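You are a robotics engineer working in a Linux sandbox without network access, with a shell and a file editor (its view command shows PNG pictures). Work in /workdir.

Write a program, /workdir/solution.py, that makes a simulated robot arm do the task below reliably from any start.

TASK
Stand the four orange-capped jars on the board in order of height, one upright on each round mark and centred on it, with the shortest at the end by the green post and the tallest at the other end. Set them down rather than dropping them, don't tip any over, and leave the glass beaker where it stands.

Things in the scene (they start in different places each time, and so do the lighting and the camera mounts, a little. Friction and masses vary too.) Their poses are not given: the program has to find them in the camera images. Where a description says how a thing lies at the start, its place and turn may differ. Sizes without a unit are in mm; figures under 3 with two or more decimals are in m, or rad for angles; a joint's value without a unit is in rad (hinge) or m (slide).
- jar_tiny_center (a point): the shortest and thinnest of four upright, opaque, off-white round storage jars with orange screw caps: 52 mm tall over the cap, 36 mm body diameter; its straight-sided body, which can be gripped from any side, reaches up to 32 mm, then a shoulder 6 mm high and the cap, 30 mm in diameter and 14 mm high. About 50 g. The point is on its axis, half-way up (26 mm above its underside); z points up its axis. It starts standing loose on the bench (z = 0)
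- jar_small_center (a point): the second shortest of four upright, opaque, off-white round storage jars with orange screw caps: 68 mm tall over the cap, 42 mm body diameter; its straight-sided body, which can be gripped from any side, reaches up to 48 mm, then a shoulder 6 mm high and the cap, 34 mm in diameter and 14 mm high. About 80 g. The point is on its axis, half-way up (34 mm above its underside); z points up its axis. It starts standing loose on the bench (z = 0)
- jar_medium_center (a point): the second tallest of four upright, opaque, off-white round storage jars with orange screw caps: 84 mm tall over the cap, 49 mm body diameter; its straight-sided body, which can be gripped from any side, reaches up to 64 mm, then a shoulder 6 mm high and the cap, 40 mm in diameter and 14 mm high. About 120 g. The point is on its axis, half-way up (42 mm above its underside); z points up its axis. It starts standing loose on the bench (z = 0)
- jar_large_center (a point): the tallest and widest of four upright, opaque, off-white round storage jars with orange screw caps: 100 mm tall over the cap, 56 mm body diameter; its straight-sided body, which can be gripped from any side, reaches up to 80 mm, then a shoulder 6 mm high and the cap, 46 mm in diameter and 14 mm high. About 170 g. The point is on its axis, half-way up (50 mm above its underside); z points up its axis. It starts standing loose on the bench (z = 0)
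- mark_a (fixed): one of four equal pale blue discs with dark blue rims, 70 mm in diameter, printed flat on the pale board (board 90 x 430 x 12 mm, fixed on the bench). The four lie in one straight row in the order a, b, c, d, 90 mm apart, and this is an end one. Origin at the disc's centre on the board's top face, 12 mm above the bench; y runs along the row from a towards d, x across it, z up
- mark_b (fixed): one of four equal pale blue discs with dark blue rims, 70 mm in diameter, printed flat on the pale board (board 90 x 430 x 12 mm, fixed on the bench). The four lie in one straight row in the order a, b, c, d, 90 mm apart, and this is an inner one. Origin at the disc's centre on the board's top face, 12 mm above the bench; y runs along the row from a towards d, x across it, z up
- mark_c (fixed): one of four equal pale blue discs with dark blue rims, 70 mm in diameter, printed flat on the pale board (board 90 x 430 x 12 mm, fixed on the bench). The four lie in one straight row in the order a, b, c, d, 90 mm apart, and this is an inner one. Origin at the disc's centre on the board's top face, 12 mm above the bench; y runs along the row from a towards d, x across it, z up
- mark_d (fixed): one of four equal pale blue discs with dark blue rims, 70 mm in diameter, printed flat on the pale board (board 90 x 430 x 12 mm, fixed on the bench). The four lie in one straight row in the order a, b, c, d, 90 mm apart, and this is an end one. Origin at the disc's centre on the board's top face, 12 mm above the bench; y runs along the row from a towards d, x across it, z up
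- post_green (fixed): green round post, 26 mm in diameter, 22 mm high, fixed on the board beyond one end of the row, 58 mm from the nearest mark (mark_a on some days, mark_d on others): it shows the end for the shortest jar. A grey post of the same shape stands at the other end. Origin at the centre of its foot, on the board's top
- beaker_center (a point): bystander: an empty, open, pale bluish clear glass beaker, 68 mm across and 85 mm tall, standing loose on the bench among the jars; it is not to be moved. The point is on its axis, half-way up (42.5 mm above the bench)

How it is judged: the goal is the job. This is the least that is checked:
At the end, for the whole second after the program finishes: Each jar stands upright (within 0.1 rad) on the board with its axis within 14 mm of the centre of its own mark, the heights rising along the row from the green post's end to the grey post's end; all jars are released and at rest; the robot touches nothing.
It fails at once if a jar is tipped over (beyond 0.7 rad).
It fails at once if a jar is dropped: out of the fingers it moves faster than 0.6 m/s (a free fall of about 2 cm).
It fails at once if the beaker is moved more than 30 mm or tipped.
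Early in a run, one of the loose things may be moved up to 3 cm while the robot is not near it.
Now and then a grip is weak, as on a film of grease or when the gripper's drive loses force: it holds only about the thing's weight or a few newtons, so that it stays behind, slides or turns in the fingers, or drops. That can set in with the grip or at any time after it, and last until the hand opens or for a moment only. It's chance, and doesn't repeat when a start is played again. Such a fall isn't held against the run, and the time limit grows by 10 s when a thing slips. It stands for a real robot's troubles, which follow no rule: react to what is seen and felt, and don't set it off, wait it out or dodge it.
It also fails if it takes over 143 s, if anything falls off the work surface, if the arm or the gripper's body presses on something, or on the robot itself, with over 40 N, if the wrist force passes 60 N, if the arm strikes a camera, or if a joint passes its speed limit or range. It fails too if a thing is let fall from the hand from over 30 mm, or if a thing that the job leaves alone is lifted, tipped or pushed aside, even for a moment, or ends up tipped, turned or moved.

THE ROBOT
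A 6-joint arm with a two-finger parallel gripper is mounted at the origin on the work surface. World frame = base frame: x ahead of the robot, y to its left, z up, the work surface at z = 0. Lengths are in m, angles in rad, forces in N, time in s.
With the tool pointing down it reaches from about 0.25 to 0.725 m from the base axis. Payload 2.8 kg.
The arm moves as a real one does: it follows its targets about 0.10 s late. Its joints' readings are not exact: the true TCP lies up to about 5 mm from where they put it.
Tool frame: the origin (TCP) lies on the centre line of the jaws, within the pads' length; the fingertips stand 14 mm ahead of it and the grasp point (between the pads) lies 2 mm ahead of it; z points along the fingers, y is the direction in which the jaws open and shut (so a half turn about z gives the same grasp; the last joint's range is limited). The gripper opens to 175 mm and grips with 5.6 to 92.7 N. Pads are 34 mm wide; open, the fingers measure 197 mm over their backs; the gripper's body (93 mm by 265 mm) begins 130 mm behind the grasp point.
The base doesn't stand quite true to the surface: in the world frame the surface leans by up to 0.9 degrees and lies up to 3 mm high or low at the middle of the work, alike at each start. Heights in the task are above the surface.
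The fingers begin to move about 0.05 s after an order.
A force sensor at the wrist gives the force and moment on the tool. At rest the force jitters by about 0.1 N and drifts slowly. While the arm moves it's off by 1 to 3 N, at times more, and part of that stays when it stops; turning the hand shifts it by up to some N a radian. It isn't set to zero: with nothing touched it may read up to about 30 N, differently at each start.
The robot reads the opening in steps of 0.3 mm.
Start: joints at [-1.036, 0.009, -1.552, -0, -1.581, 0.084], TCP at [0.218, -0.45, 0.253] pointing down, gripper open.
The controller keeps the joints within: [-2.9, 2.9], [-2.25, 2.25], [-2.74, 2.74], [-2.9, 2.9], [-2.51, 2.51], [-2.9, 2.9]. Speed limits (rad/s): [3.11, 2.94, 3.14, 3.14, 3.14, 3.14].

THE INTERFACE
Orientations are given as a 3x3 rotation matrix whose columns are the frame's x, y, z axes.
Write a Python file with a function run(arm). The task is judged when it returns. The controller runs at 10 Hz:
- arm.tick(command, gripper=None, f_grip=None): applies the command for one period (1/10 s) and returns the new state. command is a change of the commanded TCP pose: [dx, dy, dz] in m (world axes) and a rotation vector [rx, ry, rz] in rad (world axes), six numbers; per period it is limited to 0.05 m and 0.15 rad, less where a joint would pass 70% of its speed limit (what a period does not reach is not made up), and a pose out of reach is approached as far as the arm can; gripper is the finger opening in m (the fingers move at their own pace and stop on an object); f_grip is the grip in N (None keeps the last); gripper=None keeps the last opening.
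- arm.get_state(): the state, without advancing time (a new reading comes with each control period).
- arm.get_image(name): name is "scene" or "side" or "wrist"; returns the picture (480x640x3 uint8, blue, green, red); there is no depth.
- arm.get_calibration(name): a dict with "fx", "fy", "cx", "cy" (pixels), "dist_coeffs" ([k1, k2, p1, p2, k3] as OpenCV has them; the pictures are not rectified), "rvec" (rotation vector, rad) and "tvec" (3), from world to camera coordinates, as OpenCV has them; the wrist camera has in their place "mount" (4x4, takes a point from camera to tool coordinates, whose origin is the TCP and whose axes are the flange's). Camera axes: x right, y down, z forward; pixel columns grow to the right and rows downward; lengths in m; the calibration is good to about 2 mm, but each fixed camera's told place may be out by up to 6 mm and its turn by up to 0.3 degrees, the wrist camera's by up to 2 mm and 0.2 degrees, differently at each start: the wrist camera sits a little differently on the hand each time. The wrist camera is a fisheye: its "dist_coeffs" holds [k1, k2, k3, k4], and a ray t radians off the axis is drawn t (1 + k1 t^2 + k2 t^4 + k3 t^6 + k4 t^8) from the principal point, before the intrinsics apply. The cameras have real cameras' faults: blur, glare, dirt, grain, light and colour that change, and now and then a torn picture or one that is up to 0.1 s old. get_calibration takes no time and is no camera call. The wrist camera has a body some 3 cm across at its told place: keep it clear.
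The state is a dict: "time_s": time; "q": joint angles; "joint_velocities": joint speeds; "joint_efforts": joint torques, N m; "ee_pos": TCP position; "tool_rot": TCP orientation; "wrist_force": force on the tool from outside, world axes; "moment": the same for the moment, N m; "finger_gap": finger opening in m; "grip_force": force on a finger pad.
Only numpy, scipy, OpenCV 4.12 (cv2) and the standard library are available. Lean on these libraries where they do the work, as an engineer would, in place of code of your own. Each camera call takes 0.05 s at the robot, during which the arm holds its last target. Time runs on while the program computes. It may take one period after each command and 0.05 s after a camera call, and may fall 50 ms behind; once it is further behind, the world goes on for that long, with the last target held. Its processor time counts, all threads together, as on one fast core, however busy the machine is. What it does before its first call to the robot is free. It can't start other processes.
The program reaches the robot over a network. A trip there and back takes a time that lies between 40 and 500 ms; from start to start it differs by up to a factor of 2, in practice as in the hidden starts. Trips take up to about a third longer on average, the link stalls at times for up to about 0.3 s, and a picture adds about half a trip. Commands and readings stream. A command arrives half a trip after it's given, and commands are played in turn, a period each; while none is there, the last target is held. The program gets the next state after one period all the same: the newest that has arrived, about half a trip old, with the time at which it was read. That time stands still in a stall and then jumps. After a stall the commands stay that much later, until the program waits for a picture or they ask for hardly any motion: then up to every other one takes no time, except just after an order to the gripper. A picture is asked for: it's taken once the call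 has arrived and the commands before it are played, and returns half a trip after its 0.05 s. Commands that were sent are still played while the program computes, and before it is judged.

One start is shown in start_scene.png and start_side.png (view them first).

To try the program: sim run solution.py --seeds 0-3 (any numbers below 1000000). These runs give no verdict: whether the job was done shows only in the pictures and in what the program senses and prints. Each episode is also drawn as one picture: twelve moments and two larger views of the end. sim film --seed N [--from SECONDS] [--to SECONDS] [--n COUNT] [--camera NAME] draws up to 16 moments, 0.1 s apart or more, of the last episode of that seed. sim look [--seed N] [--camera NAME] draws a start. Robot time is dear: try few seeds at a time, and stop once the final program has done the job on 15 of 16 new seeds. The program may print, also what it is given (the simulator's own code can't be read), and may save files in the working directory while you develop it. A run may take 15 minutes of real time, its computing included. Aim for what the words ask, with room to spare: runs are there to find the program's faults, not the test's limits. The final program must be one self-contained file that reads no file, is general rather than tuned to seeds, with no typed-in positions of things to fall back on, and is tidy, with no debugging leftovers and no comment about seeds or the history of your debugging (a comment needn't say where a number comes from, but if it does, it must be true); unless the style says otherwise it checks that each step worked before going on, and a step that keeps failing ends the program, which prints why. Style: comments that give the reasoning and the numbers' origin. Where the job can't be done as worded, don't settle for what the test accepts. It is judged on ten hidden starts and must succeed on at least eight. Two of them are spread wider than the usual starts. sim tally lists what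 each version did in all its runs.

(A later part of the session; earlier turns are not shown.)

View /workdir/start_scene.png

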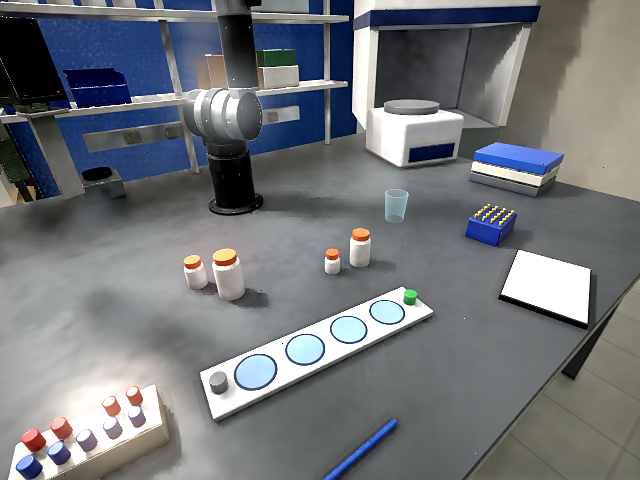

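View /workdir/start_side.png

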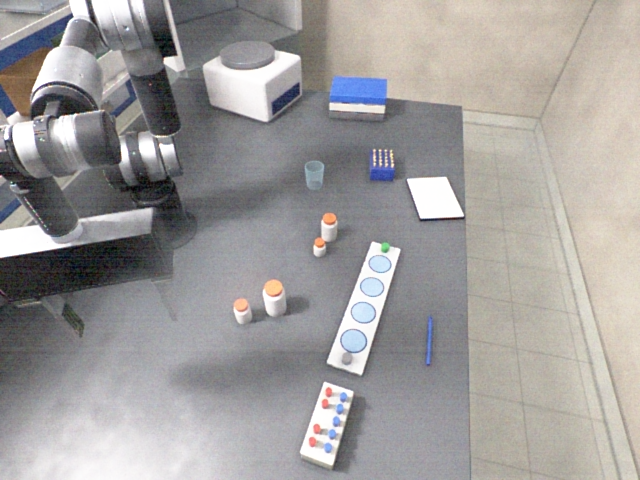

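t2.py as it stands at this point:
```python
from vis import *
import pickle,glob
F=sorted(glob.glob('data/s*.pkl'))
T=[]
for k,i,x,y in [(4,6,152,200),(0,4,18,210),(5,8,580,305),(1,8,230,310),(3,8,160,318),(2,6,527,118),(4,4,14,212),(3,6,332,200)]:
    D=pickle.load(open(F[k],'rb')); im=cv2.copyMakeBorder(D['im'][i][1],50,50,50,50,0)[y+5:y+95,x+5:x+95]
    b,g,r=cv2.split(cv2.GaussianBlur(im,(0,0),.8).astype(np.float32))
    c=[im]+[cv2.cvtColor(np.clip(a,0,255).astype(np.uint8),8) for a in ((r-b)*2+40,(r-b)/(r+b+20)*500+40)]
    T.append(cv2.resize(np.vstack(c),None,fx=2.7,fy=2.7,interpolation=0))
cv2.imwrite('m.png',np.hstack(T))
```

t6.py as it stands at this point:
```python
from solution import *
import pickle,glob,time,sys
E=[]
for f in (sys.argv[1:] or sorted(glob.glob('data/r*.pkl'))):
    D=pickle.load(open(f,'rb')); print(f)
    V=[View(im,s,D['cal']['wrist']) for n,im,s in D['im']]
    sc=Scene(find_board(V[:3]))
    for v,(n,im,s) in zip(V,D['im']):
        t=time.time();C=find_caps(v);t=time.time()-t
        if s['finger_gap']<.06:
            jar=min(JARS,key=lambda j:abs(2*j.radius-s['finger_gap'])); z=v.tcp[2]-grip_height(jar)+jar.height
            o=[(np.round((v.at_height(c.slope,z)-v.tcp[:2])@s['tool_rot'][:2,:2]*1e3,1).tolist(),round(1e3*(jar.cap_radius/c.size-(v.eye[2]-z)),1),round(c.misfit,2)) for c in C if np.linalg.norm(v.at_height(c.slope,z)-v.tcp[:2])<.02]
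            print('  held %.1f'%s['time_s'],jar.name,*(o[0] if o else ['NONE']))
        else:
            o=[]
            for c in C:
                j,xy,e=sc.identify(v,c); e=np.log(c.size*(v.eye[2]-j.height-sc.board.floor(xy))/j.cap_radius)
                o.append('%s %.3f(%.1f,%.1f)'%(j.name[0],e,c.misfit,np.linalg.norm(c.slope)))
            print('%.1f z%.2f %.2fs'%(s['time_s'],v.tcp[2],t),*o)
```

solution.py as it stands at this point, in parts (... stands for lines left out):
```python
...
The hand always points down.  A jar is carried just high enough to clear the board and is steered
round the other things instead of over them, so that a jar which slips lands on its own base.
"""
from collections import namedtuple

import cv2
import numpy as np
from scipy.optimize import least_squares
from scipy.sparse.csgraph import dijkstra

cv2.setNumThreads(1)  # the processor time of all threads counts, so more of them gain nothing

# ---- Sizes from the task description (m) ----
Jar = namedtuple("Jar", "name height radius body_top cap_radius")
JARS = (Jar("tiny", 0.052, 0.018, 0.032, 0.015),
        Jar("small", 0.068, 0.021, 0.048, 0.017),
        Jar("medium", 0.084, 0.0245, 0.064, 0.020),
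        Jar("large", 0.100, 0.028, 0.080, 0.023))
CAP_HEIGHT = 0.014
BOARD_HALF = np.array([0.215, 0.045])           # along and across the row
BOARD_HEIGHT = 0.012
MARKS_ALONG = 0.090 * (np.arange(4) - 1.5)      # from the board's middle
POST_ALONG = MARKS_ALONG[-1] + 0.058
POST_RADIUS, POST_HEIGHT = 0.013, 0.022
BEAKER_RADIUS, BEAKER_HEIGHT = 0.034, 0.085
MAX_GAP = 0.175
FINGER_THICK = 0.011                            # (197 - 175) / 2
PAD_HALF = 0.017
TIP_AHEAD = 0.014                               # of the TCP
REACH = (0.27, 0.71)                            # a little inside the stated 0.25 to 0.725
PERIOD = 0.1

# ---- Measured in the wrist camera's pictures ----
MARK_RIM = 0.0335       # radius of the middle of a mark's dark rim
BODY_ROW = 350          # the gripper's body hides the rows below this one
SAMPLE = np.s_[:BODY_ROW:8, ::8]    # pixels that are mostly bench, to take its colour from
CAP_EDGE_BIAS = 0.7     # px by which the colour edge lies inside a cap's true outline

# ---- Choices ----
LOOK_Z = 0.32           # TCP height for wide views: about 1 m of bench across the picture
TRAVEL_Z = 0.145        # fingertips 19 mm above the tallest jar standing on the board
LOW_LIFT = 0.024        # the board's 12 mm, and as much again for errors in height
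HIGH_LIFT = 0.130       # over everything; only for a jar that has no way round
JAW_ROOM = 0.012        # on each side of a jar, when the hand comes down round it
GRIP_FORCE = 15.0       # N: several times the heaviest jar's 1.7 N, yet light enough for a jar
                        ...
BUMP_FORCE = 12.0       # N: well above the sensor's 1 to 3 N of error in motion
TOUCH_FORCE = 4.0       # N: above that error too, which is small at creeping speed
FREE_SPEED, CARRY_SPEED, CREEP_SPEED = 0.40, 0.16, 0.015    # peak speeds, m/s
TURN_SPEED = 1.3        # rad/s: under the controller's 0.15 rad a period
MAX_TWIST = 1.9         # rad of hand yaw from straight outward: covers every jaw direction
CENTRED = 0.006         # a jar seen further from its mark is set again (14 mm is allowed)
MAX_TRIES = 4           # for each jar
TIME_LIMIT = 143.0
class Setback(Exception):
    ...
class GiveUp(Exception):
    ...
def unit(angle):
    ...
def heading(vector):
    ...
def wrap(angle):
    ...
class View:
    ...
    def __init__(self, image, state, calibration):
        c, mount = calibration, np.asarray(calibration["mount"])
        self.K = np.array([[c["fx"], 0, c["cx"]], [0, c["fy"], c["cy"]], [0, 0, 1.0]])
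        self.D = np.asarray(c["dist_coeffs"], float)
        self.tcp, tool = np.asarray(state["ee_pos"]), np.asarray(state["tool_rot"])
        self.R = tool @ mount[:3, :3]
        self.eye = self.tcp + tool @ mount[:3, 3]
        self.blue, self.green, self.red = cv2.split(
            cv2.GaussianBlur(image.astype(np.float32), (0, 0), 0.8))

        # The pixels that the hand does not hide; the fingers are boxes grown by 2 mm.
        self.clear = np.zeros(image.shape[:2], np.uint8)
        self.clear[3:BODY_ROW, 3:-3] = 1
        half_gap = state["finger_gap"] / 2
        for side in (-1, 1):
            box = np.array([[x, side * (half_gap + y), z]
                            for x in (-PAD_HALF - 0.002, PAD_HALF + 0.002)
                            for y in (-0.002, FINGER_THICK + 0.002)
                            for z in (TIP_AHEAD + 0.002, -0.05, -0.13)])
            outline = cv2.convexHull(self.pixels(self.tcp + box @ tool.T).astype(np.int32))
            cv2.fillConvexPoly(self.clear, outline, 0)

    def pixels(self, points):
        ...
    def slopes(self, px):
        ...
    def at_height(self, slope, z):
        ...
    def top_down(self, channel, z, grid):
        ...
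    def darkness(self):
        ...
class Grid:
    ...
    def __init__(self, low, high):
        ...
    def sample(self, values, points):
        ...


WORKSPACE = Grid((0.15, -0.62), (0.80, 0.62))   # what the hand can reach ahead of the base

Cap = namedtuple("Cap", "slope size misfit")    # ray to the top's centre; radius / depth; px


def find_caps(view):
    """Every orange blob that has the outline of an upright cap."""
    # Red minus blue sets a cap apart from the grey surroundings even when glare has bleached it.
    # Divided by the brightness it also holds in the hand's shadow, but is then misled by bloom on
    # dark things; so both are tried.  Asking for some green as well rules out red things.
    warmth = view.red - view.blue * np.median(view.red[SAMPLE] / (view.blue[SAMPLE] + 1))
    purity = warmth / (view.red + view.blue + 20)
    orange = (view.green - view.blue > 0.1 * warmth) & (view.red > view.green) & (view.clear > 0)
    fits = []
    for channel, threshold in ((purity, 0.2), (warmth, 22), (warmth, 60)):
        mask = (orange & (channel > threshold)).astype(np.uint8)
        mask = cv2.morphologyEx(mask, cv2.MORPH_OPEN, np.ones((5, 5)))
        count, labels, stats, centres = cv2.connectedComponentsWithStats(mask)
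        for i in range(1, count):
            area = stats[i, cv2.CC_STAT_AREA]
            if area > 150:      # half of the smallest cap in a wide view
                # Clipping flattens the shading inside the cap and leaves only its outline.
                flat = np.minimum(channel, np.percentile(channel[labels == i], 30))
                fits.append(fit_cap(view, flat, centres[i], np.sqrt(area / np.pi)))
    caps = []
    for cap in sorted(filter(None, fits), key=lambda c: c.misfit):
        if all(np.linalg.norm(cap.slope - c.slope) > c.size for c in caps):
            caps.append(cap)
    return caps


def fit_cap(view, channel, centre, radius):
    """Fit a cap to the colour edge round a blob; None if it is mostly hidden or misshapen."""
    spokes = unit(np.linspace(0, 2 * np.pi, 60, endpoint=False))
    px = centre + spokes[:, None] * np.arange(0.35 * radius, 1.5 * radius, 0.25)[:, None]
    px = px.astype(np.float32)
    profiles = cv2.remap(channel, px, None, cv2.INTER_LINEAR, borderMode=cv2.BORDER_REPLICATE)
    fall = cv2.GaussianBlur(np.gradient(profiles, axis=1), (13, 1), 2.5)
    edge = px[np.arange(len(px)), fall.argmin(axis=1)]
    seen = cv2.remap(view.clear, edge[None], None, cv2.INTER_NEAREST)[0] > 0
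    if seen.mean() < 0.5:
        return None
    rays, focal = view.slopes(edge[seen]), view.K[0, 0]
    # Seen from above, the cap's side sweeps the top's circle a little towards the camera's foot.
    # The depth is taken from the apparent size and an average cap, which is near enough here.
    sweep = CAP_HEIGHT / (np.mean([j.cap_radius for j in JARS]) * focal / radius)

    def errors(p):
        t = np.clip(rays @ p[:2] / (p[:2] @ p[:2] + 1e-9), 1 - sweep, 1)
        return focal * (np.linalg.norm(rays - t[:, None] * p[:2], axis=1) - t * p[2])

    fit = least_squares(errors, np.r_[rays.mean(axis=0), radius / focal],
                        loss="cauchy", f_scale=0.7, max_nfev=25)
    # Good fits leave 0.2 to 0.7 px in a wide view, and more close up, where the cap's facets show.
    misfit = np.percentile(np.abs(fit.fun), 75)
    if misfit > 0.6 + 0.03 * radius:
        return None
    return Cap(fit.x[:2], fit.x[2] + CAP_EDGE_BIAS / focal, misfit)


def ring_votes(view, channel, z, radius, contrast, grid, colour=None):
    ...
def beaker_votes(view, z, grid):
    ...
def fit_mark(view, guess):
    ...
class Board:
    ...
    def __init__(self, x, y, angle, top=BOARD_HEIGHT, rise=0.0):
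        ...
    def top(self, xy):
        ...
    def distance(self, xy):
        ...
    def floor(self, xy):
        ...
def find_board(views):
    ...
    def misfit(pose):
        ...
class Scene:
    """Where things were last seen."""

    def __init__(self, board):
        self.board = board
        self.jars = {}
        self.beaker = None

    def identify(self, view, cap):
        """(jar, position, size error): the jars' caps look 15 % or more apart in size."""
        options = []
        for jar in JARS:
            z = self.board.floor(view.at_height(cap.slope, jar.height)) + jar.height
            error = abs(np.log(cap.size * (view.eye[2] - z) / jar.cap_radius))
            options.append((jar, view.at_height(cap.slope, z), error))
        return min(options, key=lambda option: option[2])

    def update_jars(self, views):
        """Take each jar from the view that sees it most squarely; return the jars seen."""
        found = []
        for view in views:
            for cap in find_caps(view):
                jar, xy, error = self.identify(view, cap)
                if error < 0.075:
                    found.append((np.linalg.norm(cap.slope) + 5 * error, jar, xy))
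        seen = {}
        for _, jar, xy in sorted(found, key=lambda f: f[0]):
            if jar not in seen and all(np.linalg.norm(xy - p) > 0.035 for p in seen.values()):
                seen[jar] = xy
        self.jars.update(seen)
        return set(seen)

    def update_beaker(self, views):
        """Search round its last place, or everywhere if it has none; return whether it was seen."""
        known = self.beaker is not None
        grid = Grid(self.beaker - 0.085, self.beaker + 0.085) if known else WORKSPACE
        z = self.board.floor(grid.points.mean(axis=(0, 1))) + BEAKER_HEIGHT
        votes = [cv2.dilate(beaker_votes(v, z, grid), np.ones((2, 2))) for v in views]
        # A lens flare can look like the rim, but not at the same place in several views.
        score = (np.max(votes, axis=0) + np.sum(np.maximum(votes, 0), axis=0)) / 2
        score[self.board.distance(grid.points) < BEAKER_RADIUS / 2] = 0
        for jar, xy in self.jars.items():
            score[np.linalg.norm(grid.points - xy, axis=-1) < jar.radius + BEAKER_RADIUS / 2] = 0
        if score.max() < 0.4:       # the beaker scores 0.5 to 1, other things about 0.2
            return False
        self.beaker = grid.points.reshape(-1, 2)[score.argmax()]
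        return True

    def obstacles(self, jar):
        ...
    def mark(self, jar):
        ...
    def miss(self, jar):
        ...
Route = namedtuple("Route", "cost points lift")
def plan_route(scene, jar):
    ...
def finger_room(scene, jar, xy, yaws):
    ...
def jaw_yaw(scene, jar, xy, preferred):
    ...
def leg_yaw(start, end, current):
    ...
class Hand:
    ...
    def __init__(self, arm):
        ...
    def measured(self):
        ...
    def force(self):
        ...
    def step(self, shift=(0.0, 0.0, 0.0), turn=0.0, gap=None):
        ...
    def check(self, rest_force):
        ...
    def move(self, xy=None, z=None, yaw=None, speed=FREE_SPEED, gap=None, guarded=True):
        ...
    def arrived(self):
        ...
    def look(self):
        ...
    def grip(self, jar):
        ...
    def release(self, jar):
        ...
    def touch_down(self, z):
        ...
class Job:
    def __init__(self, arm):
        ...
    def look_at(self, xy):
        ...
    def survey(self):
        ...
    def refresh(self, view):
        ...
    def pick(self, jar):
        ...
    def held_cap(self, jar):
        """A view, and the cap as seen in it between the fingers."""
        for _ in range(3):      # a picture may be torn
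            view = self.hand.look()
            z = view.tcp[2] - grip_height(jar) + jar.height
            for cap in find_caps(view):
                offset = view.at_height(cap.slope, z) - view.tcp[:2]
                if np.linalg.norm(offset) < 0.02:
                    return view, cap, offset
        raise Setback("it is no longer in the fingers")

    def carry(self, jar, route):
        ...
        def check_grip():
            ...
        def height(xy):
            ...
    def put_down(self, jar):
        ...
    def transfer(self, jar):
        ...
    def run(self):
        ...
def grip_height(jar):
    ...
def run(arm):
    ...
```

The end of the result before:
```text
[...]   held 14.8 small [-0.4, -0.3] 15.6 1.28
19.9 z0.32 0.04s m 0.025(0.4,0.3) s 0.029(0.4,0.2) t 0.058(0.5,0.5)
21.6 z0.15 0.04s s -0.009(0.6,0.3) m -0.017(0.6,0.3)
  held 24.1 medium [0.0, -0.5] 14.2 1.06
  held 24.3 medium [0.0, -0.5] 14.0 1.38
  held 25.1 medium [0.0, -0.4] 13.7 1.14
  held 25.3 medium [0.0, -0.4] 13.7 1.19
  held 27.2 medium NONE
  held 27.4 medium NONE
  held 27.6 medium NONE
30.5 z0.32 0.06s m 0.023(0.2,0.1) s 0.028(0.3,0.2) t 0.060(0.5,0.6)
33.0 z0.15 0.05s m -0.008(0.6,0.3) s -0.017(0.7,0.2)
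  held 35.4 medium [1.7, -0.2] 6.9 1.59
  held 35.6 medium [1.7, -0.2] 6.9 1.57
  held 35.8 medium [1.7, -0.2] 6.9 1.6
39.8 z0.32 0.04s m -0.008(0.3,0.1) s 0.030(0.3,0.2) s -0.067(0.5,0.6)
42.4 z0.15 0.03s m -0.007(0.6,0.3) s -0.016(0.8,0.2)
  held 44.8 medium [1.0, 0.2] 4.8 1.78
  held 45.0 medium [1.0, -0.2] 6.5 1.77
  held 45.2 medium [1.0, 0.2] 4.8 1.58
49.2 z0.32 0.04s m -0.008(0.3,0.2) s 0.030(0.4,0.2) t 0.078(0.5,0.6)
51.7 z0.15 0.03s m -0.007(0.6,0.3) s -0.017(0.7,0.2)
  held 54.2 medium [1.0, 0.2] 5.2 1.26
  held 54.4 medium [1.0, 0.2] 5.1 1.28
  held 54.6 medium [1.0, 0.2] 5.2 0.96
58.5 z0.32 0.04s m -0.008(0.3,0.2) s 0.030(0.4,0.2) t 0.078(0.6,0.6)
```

```bash
cd /workdir; cat > t2.py <<'E'
from solution import *
import pickle,glob
T=[]
for f,t in [('0.30059',12.1),('0.30059',32.4),('0.30059',71.1),('0.30059',91),('0.33075',12.1),('0.33075',27.2),('0.33075',44.8)]:
    D=pickle.load(open(f'data/r{f}.pkl','rb')); n,im,s=min(D['im'],key=lambda x:abs(x[2]['time_s']-t))
    v=View(im,s,D['cal']['wrist']); w=v.red-v.blue; p=w/(v.red+v.blue+20); W=np.s_[235:365,230:360]
    im=im.copy(); im[v.clear==0,0]+=40
    c=[im[W]]+[cv2.cvtColor(np.clip(a[W],0,255).astype(np.uint8),8) for a in (w*2+40,p*400+40)]
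    T.append(cv2.resize(np.vstack(c),None,fx=2.2,fy=2.2,interpolation=0))
cv2.imwrite('m.png',np.hstack(T))
E
python3 t2.py
```

View /workdir/m.png

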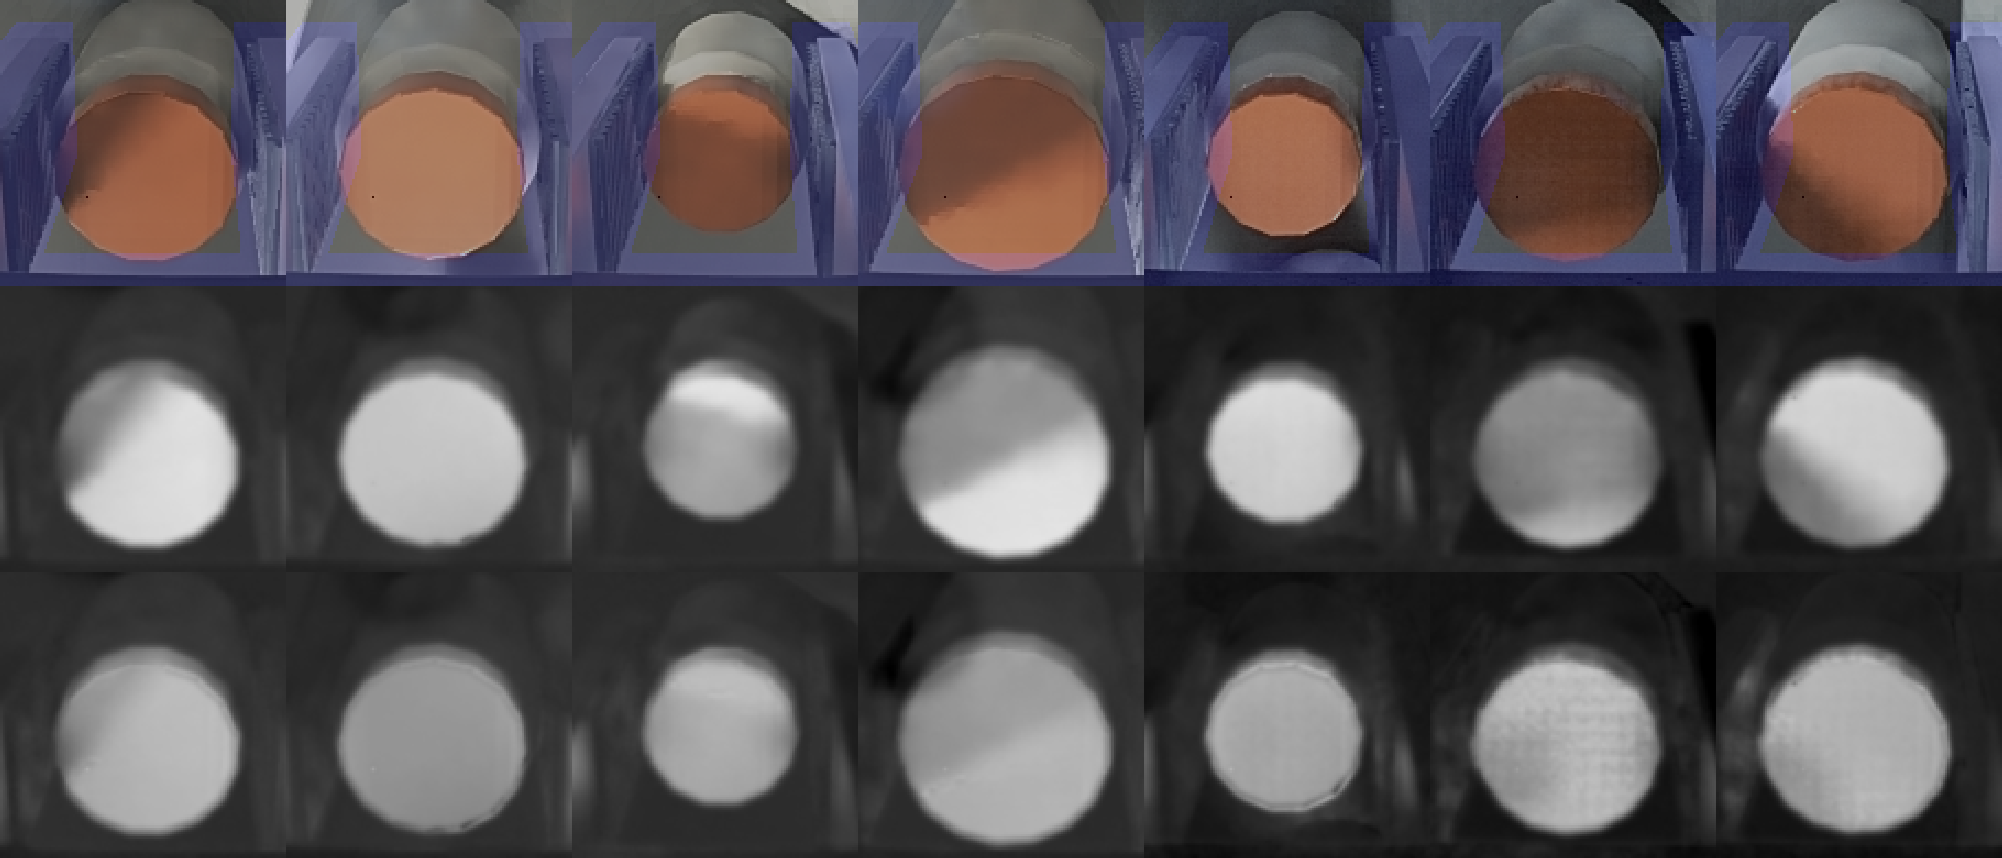

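```bash
cd /workdir; python3 - <<'E'
s=open('solution.py').read()
s=s.replace("def find_caps(view):\n    \"\"\"Every orange blob that has the outline of an upright cap.\"\"\"","def find_caps(view, visible):\n    \"\"\"Every orange blob among the visible pixels that has the outline of an upright cap.\"\"\"")
s=s.replace("(view.red > view.green) & (view.clear > 0)","(view.red > view.green) & (visible > 0)")
s=s.replace("flat = np.minimum(channel, np.percentile(channel[labels == i], 30))","flat = np.minimum(channel, 0.7 * np.percentile(channel[labels == i], 30))")
s=s.replace("fit_cap(view, flat,","fit_cap(view, visible, flat,").replace("def fit_cap(view, channel","def fit_cap(view, visible, channel")
s=s.replace("seen = cv2.remap(view.clear, edge","seen = cv2.remap(visible, edge")
s=s.replace("""    # The depth is taken from the apparent size and an average cap, which is near enough here.
    sweep = CAP_HEIGHT / (np.mean([j.cap_radius for j in JARS]) * focal / radius)""","""    # The depth of a jar of average height is near enough for that.
    sweep = CAP_HEIGHT / (view.eye[2] - np.mean([jar.height for jar in JARS]))""")
s=s.replace("""        self.clear = np.zeros(image.shape[:2], np.uint8)
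        self.clear[3:BODY_ROW, 3:-3] = 1
""","""        self.frame = np.zeros(image.shape[:2], np.uint8)
        self.frame[3:BODY_ROW, 3:-3] = 1
        self.clear = self.frame.copy()
""")
s=s.replace("# The pixels that the hand does not hide; the fingers are boxes grown by 2 mm.","# 'frame' leaves out the gripper's body, 'clear' also the fingers (boxes grown by 2 mm).")
s=s.replace("""            for cap in find_caps(view):
                jar,""","""            for cap in find_caps(view, view.clear):
                jar,""").replace("""            for cap in find_caps(view):
                offset""","""            for cap in find_caps(view, view.frame):     # a held cap hides the fingertips
                offset""")
s=s.replace("CAP_EDGE_BIAS = 0.7","CAP_EDGE_BIAS = 0.0")
open('solution.py','w').write(s)
E
sed -i "s/C=find_caps(v)/C=find_caps(v,v.frame if s['finger_gap']<.06 else v.clear)/" t6.py; python3 t6.py data/r* data/s*.pkl 2>&1 | head -90
```

```text
data/r0.30059.pkl
1.6 z0.32 0.05s l -0.013(0.3,0.2) m -0.009(0.4,0.2)
3.1 z0.32 0.03s t -0.032(0.2,0.1)
4.8 z0.32 0.05s s -0.002(0.2,0.1) t -0.033(0.3,0.5)
8.2 z0.32 0.04s m -0.002(0.3,0.3) t -0.007(0.3,0.4)
9.7 z0.15 0.05s m -0.026(0.4,0.3) l -0.027(0.6,0.4)
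  held 12.1 medium [0.5, 1.5] 8.7 1.13
  held 12.3 medium [0.5, 1.5] 8.9 1.22
  held 12.4 medium [0.6, 1.5] 8.7 1.23
15.6 z0.32 0.03s t -0.005(0.3,0.4) m -0.001(0.3,0.3)
17.2 z0.15 0.03s m -0.025(0.4,0.3) l -0.030(0.6,0.4)
  held 19.9 medium [0.5, 1.4] 7.1 1.02
  held 20.7 medium [0.8, 1.5] 7.2 0.93
  held 23.3 medium NONE
  held 23.5 medium NONE
  held 23.7 medium NONE
26.6 z0.32 0.03s t -0.002(0.3,0.4) m -0.023(0.4,0.2)
29.1 z0.15 0.02s m -0.039(0.7,0.3)
  held 31.6 medium [0.9, 1.4] 5.5 0.95
  held 32.4 medium [1.1, 1.5] 4.2 1.05
  held 34.3 medium [1.9, 1.2] 9.4 1.16
40.4 z0.32 0.03s m -0.019(0.3,0.2) t -0.006(0.4,0.3)
41.9 z0.15 0.03s t -0.052(0.3,0.2) m -0.030(0.4,0.3)
  held 44.6 tiny [-0.5, 1.0] 17.9 0.66
  held 45.4 tiny [-0.2, 1.1] 14.8 0.6
  held 48.6 tiny [-0.3, 1.0] 16.3 0.61
  held 51.8 tiny [-0.2, 1.3] 16.7 0.86
57.0 z0.32 0.03s t -0.052(0.3,0.6) m -0.000(0.3,0.4)
59.5 z0.15 0.02s s -0.008(0.3,0.2)
  held 62.0 small [0.3, 1.3] 5.5 0.7
  held 62.8 small [0.6, 1.3] 3.2 0.51
  held 64.6 small [0.6, 1.3] 4.0 0.58
  held 70.9 small [1.1, 1.2] 6.2 0.7
  held 71.1 small [1.1, 1.2] 6.0 0.66
  held 71.3 small [1.1, 1.2] 6.0 0.71
74.1 z0.32 0.07s s -0.001(0.2,0.4) m -0.022(0.3,0.4) t -0.054(0.3,0.6)
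76.2 z0.15 0.06s t -0.018(0.3,0.5) s -0.017(0.3,0.2) m -0.033(0.9,0.3)
  held 78.9 small [0.6, 1.3] 8.1 0.64
  held 79.7 small [0.9, 1.3] 5.9 0.5
  held 81.3 small [0.9, 1.4] 6.3 0.58
86.8 z0.32 0.04s s 0.026(0.2,0.1) t -0.038(0.3,0.2) m -0.037(0.4,0.3)
88.7 z0.15 0.04s l -0.031(0.5,0.3) t -0.083(0.5,0.5) s 0.002(0.7,0.8)
  held 91.0 large [1.2, 1.5] 7.3 1.12
  held 91.9 large [1.4, 1.6] 6.3 1.06
  held 96.4 large [1.3, 1.7] 5.8 1.14
  held 100.3 large [1.7, 1.6] 8.6 0.84
105.3 z0.32 0.08s s 0.009(0.3,0.1) m -0.015(0.3,0.1) t -0.017(0.4,0.3) l -0.021(0.4,0.3)
data/r0.33075.pkl
1.6 z0.32 0.02s l -0.014(0.4,0.3)
3.2 z0.32 0.09s m 0.022(0.3,0.5) s 0.047(0.3,0.4) s -0.072(0.4,0.8)
4.9 z0.32 0.05s t 0.005(0.2,0.2) m 0.009(0.3,0.3) s 0.030(0.3,0.4)
7.6 z0.32 0.05s m 0.012(0.2,0.3) s 0.027(0.2,0.2) t 0.055(0.4,0.5)
9.6 z0.15 0.05s s 0.022(0.5,0.2) m -0.033(0.9,0.5)
  held 12.1 small [-0.8, -0.5] 2.3 0.88
  held 12.9 small [-0.3, -0.5] 1.7 1.2
  held 14.8 small NONE
19.9 z0.32 0.05s s 0.010(0.3,0.2) m 0.009(0.3,0.3) t 0.050(0.4,0.5)
21.6 z0.15 0.03s m -0.028(0.5,0.3) s -0.006(0.5,0.3)
  held 24.1 medium [0.9, -0.6] 7.6 1.34
  held 24.3 medium [0.8, -0.6] 7.4 1.48
  held 25.1 medium [1.1, -0.6] 5.8 1.11
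  held 25.3 medium [1.1, -0.6] 5.7 1.01
  held 27.2 medium NONE
  held 27.4 medium [1.3, -0.5] 6.5 1.69
  held 27.6 medium [1.2, -0.6] 6.5 1.75
30.5 z0.32 0.04s m 0.001(0.2,0.1) s 0.011(0.3,0.2) t 0.049(0.4,0.6)
33.0 z0.15 0.04s s -0.018(0.5,0.2) m -0.017(0.6,0.3)
  held 35.4 medium [2.0, -0.1] 6.0 1.81
  held 35.6 medium [2.0, -0.1] 6.0 1.76
  held 35.8 medium [2.0, -0.1] 5.9 1.72
39.8 z0.32 0.04s m -0.018(0.3,0.1) s 0.010(0.4,0.2) t 0.064(0.4,0.6)
42.4 z0.15 0.03s s -0.019(0.6,0.2) m -0.016(0.6,0.3)
  held 44.8 medium [0.8, -0.0] 7.0 1.61
  held 45.0 medium [1.3, -0.2] 5.6 1.75
  held 45.2 medium [0.8, -0.0] 7.3 1.71
49.2 z0.32 0.06s m -0.014(0.2,0.2) s 0.009(0.3,0.2) t 0.067(0.4,0.6)
51.7 z0.15 0.04s m -0.015(0.6,0.3) s -0.019(0.6,0.2)
  held 54.2 medium [0.8, -0.0] 7.2 1.68
  held 54.4 medium [0.8, -0.0] 7.2 1.7
  held 54.6 medium [0.8, -0.0] 7.2 1.7
58.5 z0.32 0.06s m -0.012(0.3,0.2) s 0.009(0.4,0.2) t 0.069(0.4,0.6)
data/s0_0.3006.pkl
0.1 z0.25 0.21s
0.3 z0.25 0.21s
Traceback (most recent call last):
  File "/workdir/t6.py", line 17, in <module>
    j,xy,e=sc.identify(v,c); e=np.log(c.size*(v.eye[2]-j.height-sc.board.floor(xy))/j.cap_radius)
           ~~~~~~~~~~~^^^^^
  File "/workdir/solution.py", line 343, in identify
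    z = self.board.floor(view.at_height(cap.slope, jar.height)) + jar.height
```

```bash
cd /workdir; python3 - <<'E'
s=open('solution.py').read()
s=s.replace("""        t = np.clip(rays @ p[:2] / (p[:2] @ p[:2] + 1e-9), 1 - sweep, 1)
        return focal * (np.linalg.norm(rays - t[:, None] * p[:2], axis=1) - t * p[2])
""","""        # As the light falls, the colour edge may lie anywhere on the side: it is wrong only if it
        # is inside the top's circle or outside the swept outline.
        t = np.clip(rays @ p[:2] / (p[:2] @ p[:2] + 1e-9), 1 - sweep, 1)
        inside = np.linalg.norm(rays - p[:2], axis=1) - p[2]
        outside = np.linalg.norm(rays - t[:, None] * p[:2], axis=1) - t * p[2]
        return focal * (np.minimum(inside, 0) + np.maximum(outside, 0))
""")
s=s.replace("fit.x[2] + CAP_EDGE_BIAS / focal","fit.x[2]")
import re
s=re.sub(r"CAP_EDGE_BIAS = .*\n","",s)
a=s.index('    def identify'); b=s.index('    def update_beaker')
s=s[:a]+'''    def match(self, view, cap, jar):
        """Where the jar is if this cap is its own, and the cost of believing so (inf: it is not)."""
        z = self.board.floor(view.at_height(cap.slope, jar.height)) + jar.height
        xy = view.at_height(cap.slope, z)
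        size_error = abs(np.log(cap.size * (view.eye[2] - z) / jar.cap_radius))
        moved = np.linalg.norm(xy - self.jars.get(jar, xy))
        if size_error > 0.13 or moved > 0.045:      # a thing may be moved by 30 mm
            return xy, np.inf
        return xy, (size_error / 0.05) ** 2 + (moved / 0.02) ** 2 + np.linalg.norm(cap.slope)

    def update_jars(self, views):
        """Take each jar from the view that sees it most squarely; return the jars seen."""
        sightings, places = [], []
        for view, cap in sorted(((v, c) for v in views for c in find_caps(v, v.clear)),
                                key=lambda s: np.linalg.norm(s[1].slope) + 0.3 * s[1].misfit):
            xy = view.at_height(cap.slope, MEAN_HEIGHT)
            if all(np.linalg.norm(xy - place) > 0.045 for place in places):
                sightings.append([self.match(view, cap, jar) for jar in JARS])
                places.append(xy)
        # The caps look about 15 % apart in size and the light can shift a size by 5 %, so the
        # names are given out together, not one by one.
        costs = np.array([[cost for _, cost in row] for row in sightings]).reshape(-1, len(JARS))
        seen = {JARS[k]: sightings[i][k][0]
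                for i, k in zip(*linear_sum_assignment(np.minimum(costs, 20)))
                if np.isfinite(costs[i, k])}
        self.jars.update(seen)
        return set(seen)

'''+s[b:]
s=s.replace("import least_squares","import least_squares, linear_sum_assignment")
s=s.replace("np.mean([jar.height for jar in JARS]))","MEAN_HEIGHT)").replace("CAP_HEIGHT = 0.014\n","MEAN_HEIGHT = np.mean([jar.height for jar in JARS])\nCAP_HEIGHT = 0.014\n")
open('solution.py','w').write(s)
t=open('t6.py').read()
t=t.replace("j,xy,e=sc.identify(v,c);","j=min(JARS,key=lambda j:sc.match(v,c,j)[1]); xy=sc.match(v,c,j)[0];")
open('t6.py','w').write(t)
E
python3 t6.py
```

```text
data/r0.30059.pkl
1.6 z0.32 0.04s l -0.010(0.1,0.2) m 0.010(0.2,0.2)
3.1 z0.32 0.02s t -0.019(0.1,0.1)
4.8 z0.32 0.03s t 0.065(0.1,0.5) s 0.039(0.1,0.1)
8.2 z0.32 0.03s t 0.066(0.1,0.4) m 0.016(0.1,0.3)
9.7 z0.15 0.04s m -0.016(0.1,0.3) l -0.013(0.2,0.4)
  held 12.1 medium [1.1, 1.3] 8.2 0.34
  held 12.3 medium [0.9, 1.4] 5.5 0.38
  held 12.4 medium [1.2, 1.3] 7.6 0.29
15.6 z0.32 0.05s t 0.066(0.1,0.4) m -0.004(0.1,0.3)
17.2 z0.15 0.06s m -0.016(0.2,0.3) l -0.009(0.2,0.4)
  held 19.9 medium [1.0, 1.4] 5.8 0.4
  held 20.7 medium [0.9, 1.5] 4.9 0.42
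  held 23.3 medium [1.0, 1.4] 6.7 0.32
  held 23.5 medium [0.9, 1.4] 7.4 0.26
  held 23.7 medium [1.0, 1.4] 6.8 0.31
26.6 z0.32 0.05s t 0.062(0.1,0.4) m -0.007(0.3,0.2)
29.1 z0.15 0.03s m -0.002(0.2,0.3)
  held 31.6 medium [1.9, 1.4] 4.0 0.22
  held 32.4 medium [1.8, 1.5] 4.6 0.19
  held 34.3 medium [2.4, 1.2] 5.5 0.35
40.4 z0.32 0.06s t 0.046(0.1,0.3) m -0.003(0.1,0.1)
41.9 z0.15 0.06s t -0.025(0.1,0.2) m -0.002(0.2,0.3)
  held 44.6 tiny [-0.2, 1.0] 13.9 0.3
  held 45.4 tiny [-0.1, 1.1] 12.8 0.32
  held 48.6 tiny [-0.1, 0.9] 12.7 0.31
  held 51.8 tiny [0.1, 1.5] 11.6 0.41
57.0 z0.32 0.06s t 0.023(0.2,0.6) m -0.008(0.3,0.4)
59.5 z0.15 0.03s s 0.008(0.1,0.2)
  held 62.0 small [1.1, 1.3] -5.3 0.27
  held 62.8 small [1.1, 1.2] -5.2 0.27
  held 64.6 small [1.1, 1.4] -4.5 0.27
  held 70.9 small [1.3, 1.3] 3.8 0.38
  held 71.1 small [1.4, 1.3] 3.6 0.39
  held 71.3 small [1.3, 1.3] 3.6 0.34
74.1 z0.32 0.08s s 0.041(0.2,0.4) m -0.008(0.2,0.4) t -0.014(0.2,0.6)
76.2 z0.15 0.08s t -0.009(0.0,0.5) s 0.014(0.1,0.2) m -0.019(0.3,0.3)
  held 78.9 small [1.1, 1.3] -2.8 0.28
  held 79.7 small [1.2, 1.3] 3.0 0.36
  held 81.3 small [1.3, 1.5] 3.7 0.39
86.8 z0.32 0.06s t -0.005(0.1,0.2) s 0.033(0.1,0.1) m -0.008(0.2,0.3)
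88.7 z0.15 0.09s t -0.033(0.1,0.5) l -0.023(0.3,0.3) s -0.005(0.4,0.8)
  held 91.0 large [1.5, 1.6] 6.4 0.58
  held 91.9 large [1.4, 1.6] 5.8 0.58
  held 96.4 large [0.7, 1.8] 11.0 0.53
  held 100.3 large [2.2, 1.7] 6.3 0.42
105.3 z0.32 0.09s s 0.015(0.1,0.1) t 0.027(0.2,0.3) m -0.007(0.2,0.1) l -0.015(0.4,0.3)
data/r0.33075.pkl
1.6 z0.32 0.03s l 0.003(0.1,0.3)
3.2 z0.32 0.10s m 0.033(0.1,0.5) t 0.064(0.1,0.8) s 0.033(0.1,0.3)
4.9 z0.32 0.07s s 0.091(0.0,0.4) t 0.052(0.1,0.2) m 0.041(0.1,0.3)
7.6 z0.32 0.07s s 0.028(0.1,0.2) t 0.052(0.1,0.5) m 0.014(0.1,0.3)
9.6 z0.15 0.06s m 0.042(0.1,0.5) s 0.011(0.2,0.2)
  held 12.1 small [0.3, -0.5] 2.8 0.31
  held 12.9 small [0.3, -0.5] 2.2 0.25
  held 14.8 small [0.6, -0.6] 3.1 0.31
19.9 z0.32 0.07s m 0.039(0.1,0.3) t 0.056(0.1,0.5) s 0.033(0.1,0.1)
21.6 z0.15 0.05s m -0.002(0.2,0.3) s 0.005(0.2,0.3)
  held 24.1 medium [1.5, -0.7] 5.8 0.65
  held 24.3 medium [1.5, -0.7] 5.7 0.63
  held 25.1 medium [1.6, -0.4] 3.2 0.51
  held 25.3 medium [1.4, -0.7] 6.4 0.52
  held 27.2 medium [1.4, -0.6] 5.7 0.69
  held 27.4 medium [1.6, -0.6] 5.6 0.53
  held 27.6 medium [1.6, -0.6] 5.5 0.65
30.5 z0.32 0.05s m 0.006(0.1,0.1) t 0.051(0.1,0.6) s 0.027(0.1,0.2)
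33.0 z0.15 0.03s s 0.002(0.2,0.2) m 0.000(0.2,0.3)
  held 35.4 medium [2.3, -0.2] 6.0 0.28
  held 35.6 medium [2.3, -0.2] 5.7 0.35
  held 35.8 medium [2.3, -0.2] 5.8 0.3
39.8 z0.32 0.06s t 0.060(0.1,0.6) s 0.023(0.1,0.2) m -0.002(0.2,0.1)
42.4 z0.15 0.05s m -0.005(0.2,0.3) s 0.005(0.2,0.2)
  held 44.8 medium [1.6, -0.2] 5.8 0.32
  held 45.0 medium [1.7, -0.0] 3.2 0.41
  held 45.2 medium [1.5, -0.2] 5.9 0.38
49.2 z0.32 0.06s t 0.057(0.1,0.6) s 0.023(0.1,0.2) m 0.004(0.2,0.2)
51.7 z0.15 0.05s m 0.001(0.1,0.3) s 0.004(0.2,0.2)
  held 54.2 medium [1.7, -0.2] 5.5 0.37
  held 54.4 medium [1.6, -0.2] 5.4 0.44
  held 54.6 medium [1.6, -0.2] 5.9 0.4
58.5 z0.32 0.07s t 0.059(0.1,0.6) m 0.000(0.1,0.1) s 0.023(0.1,0.2)
```

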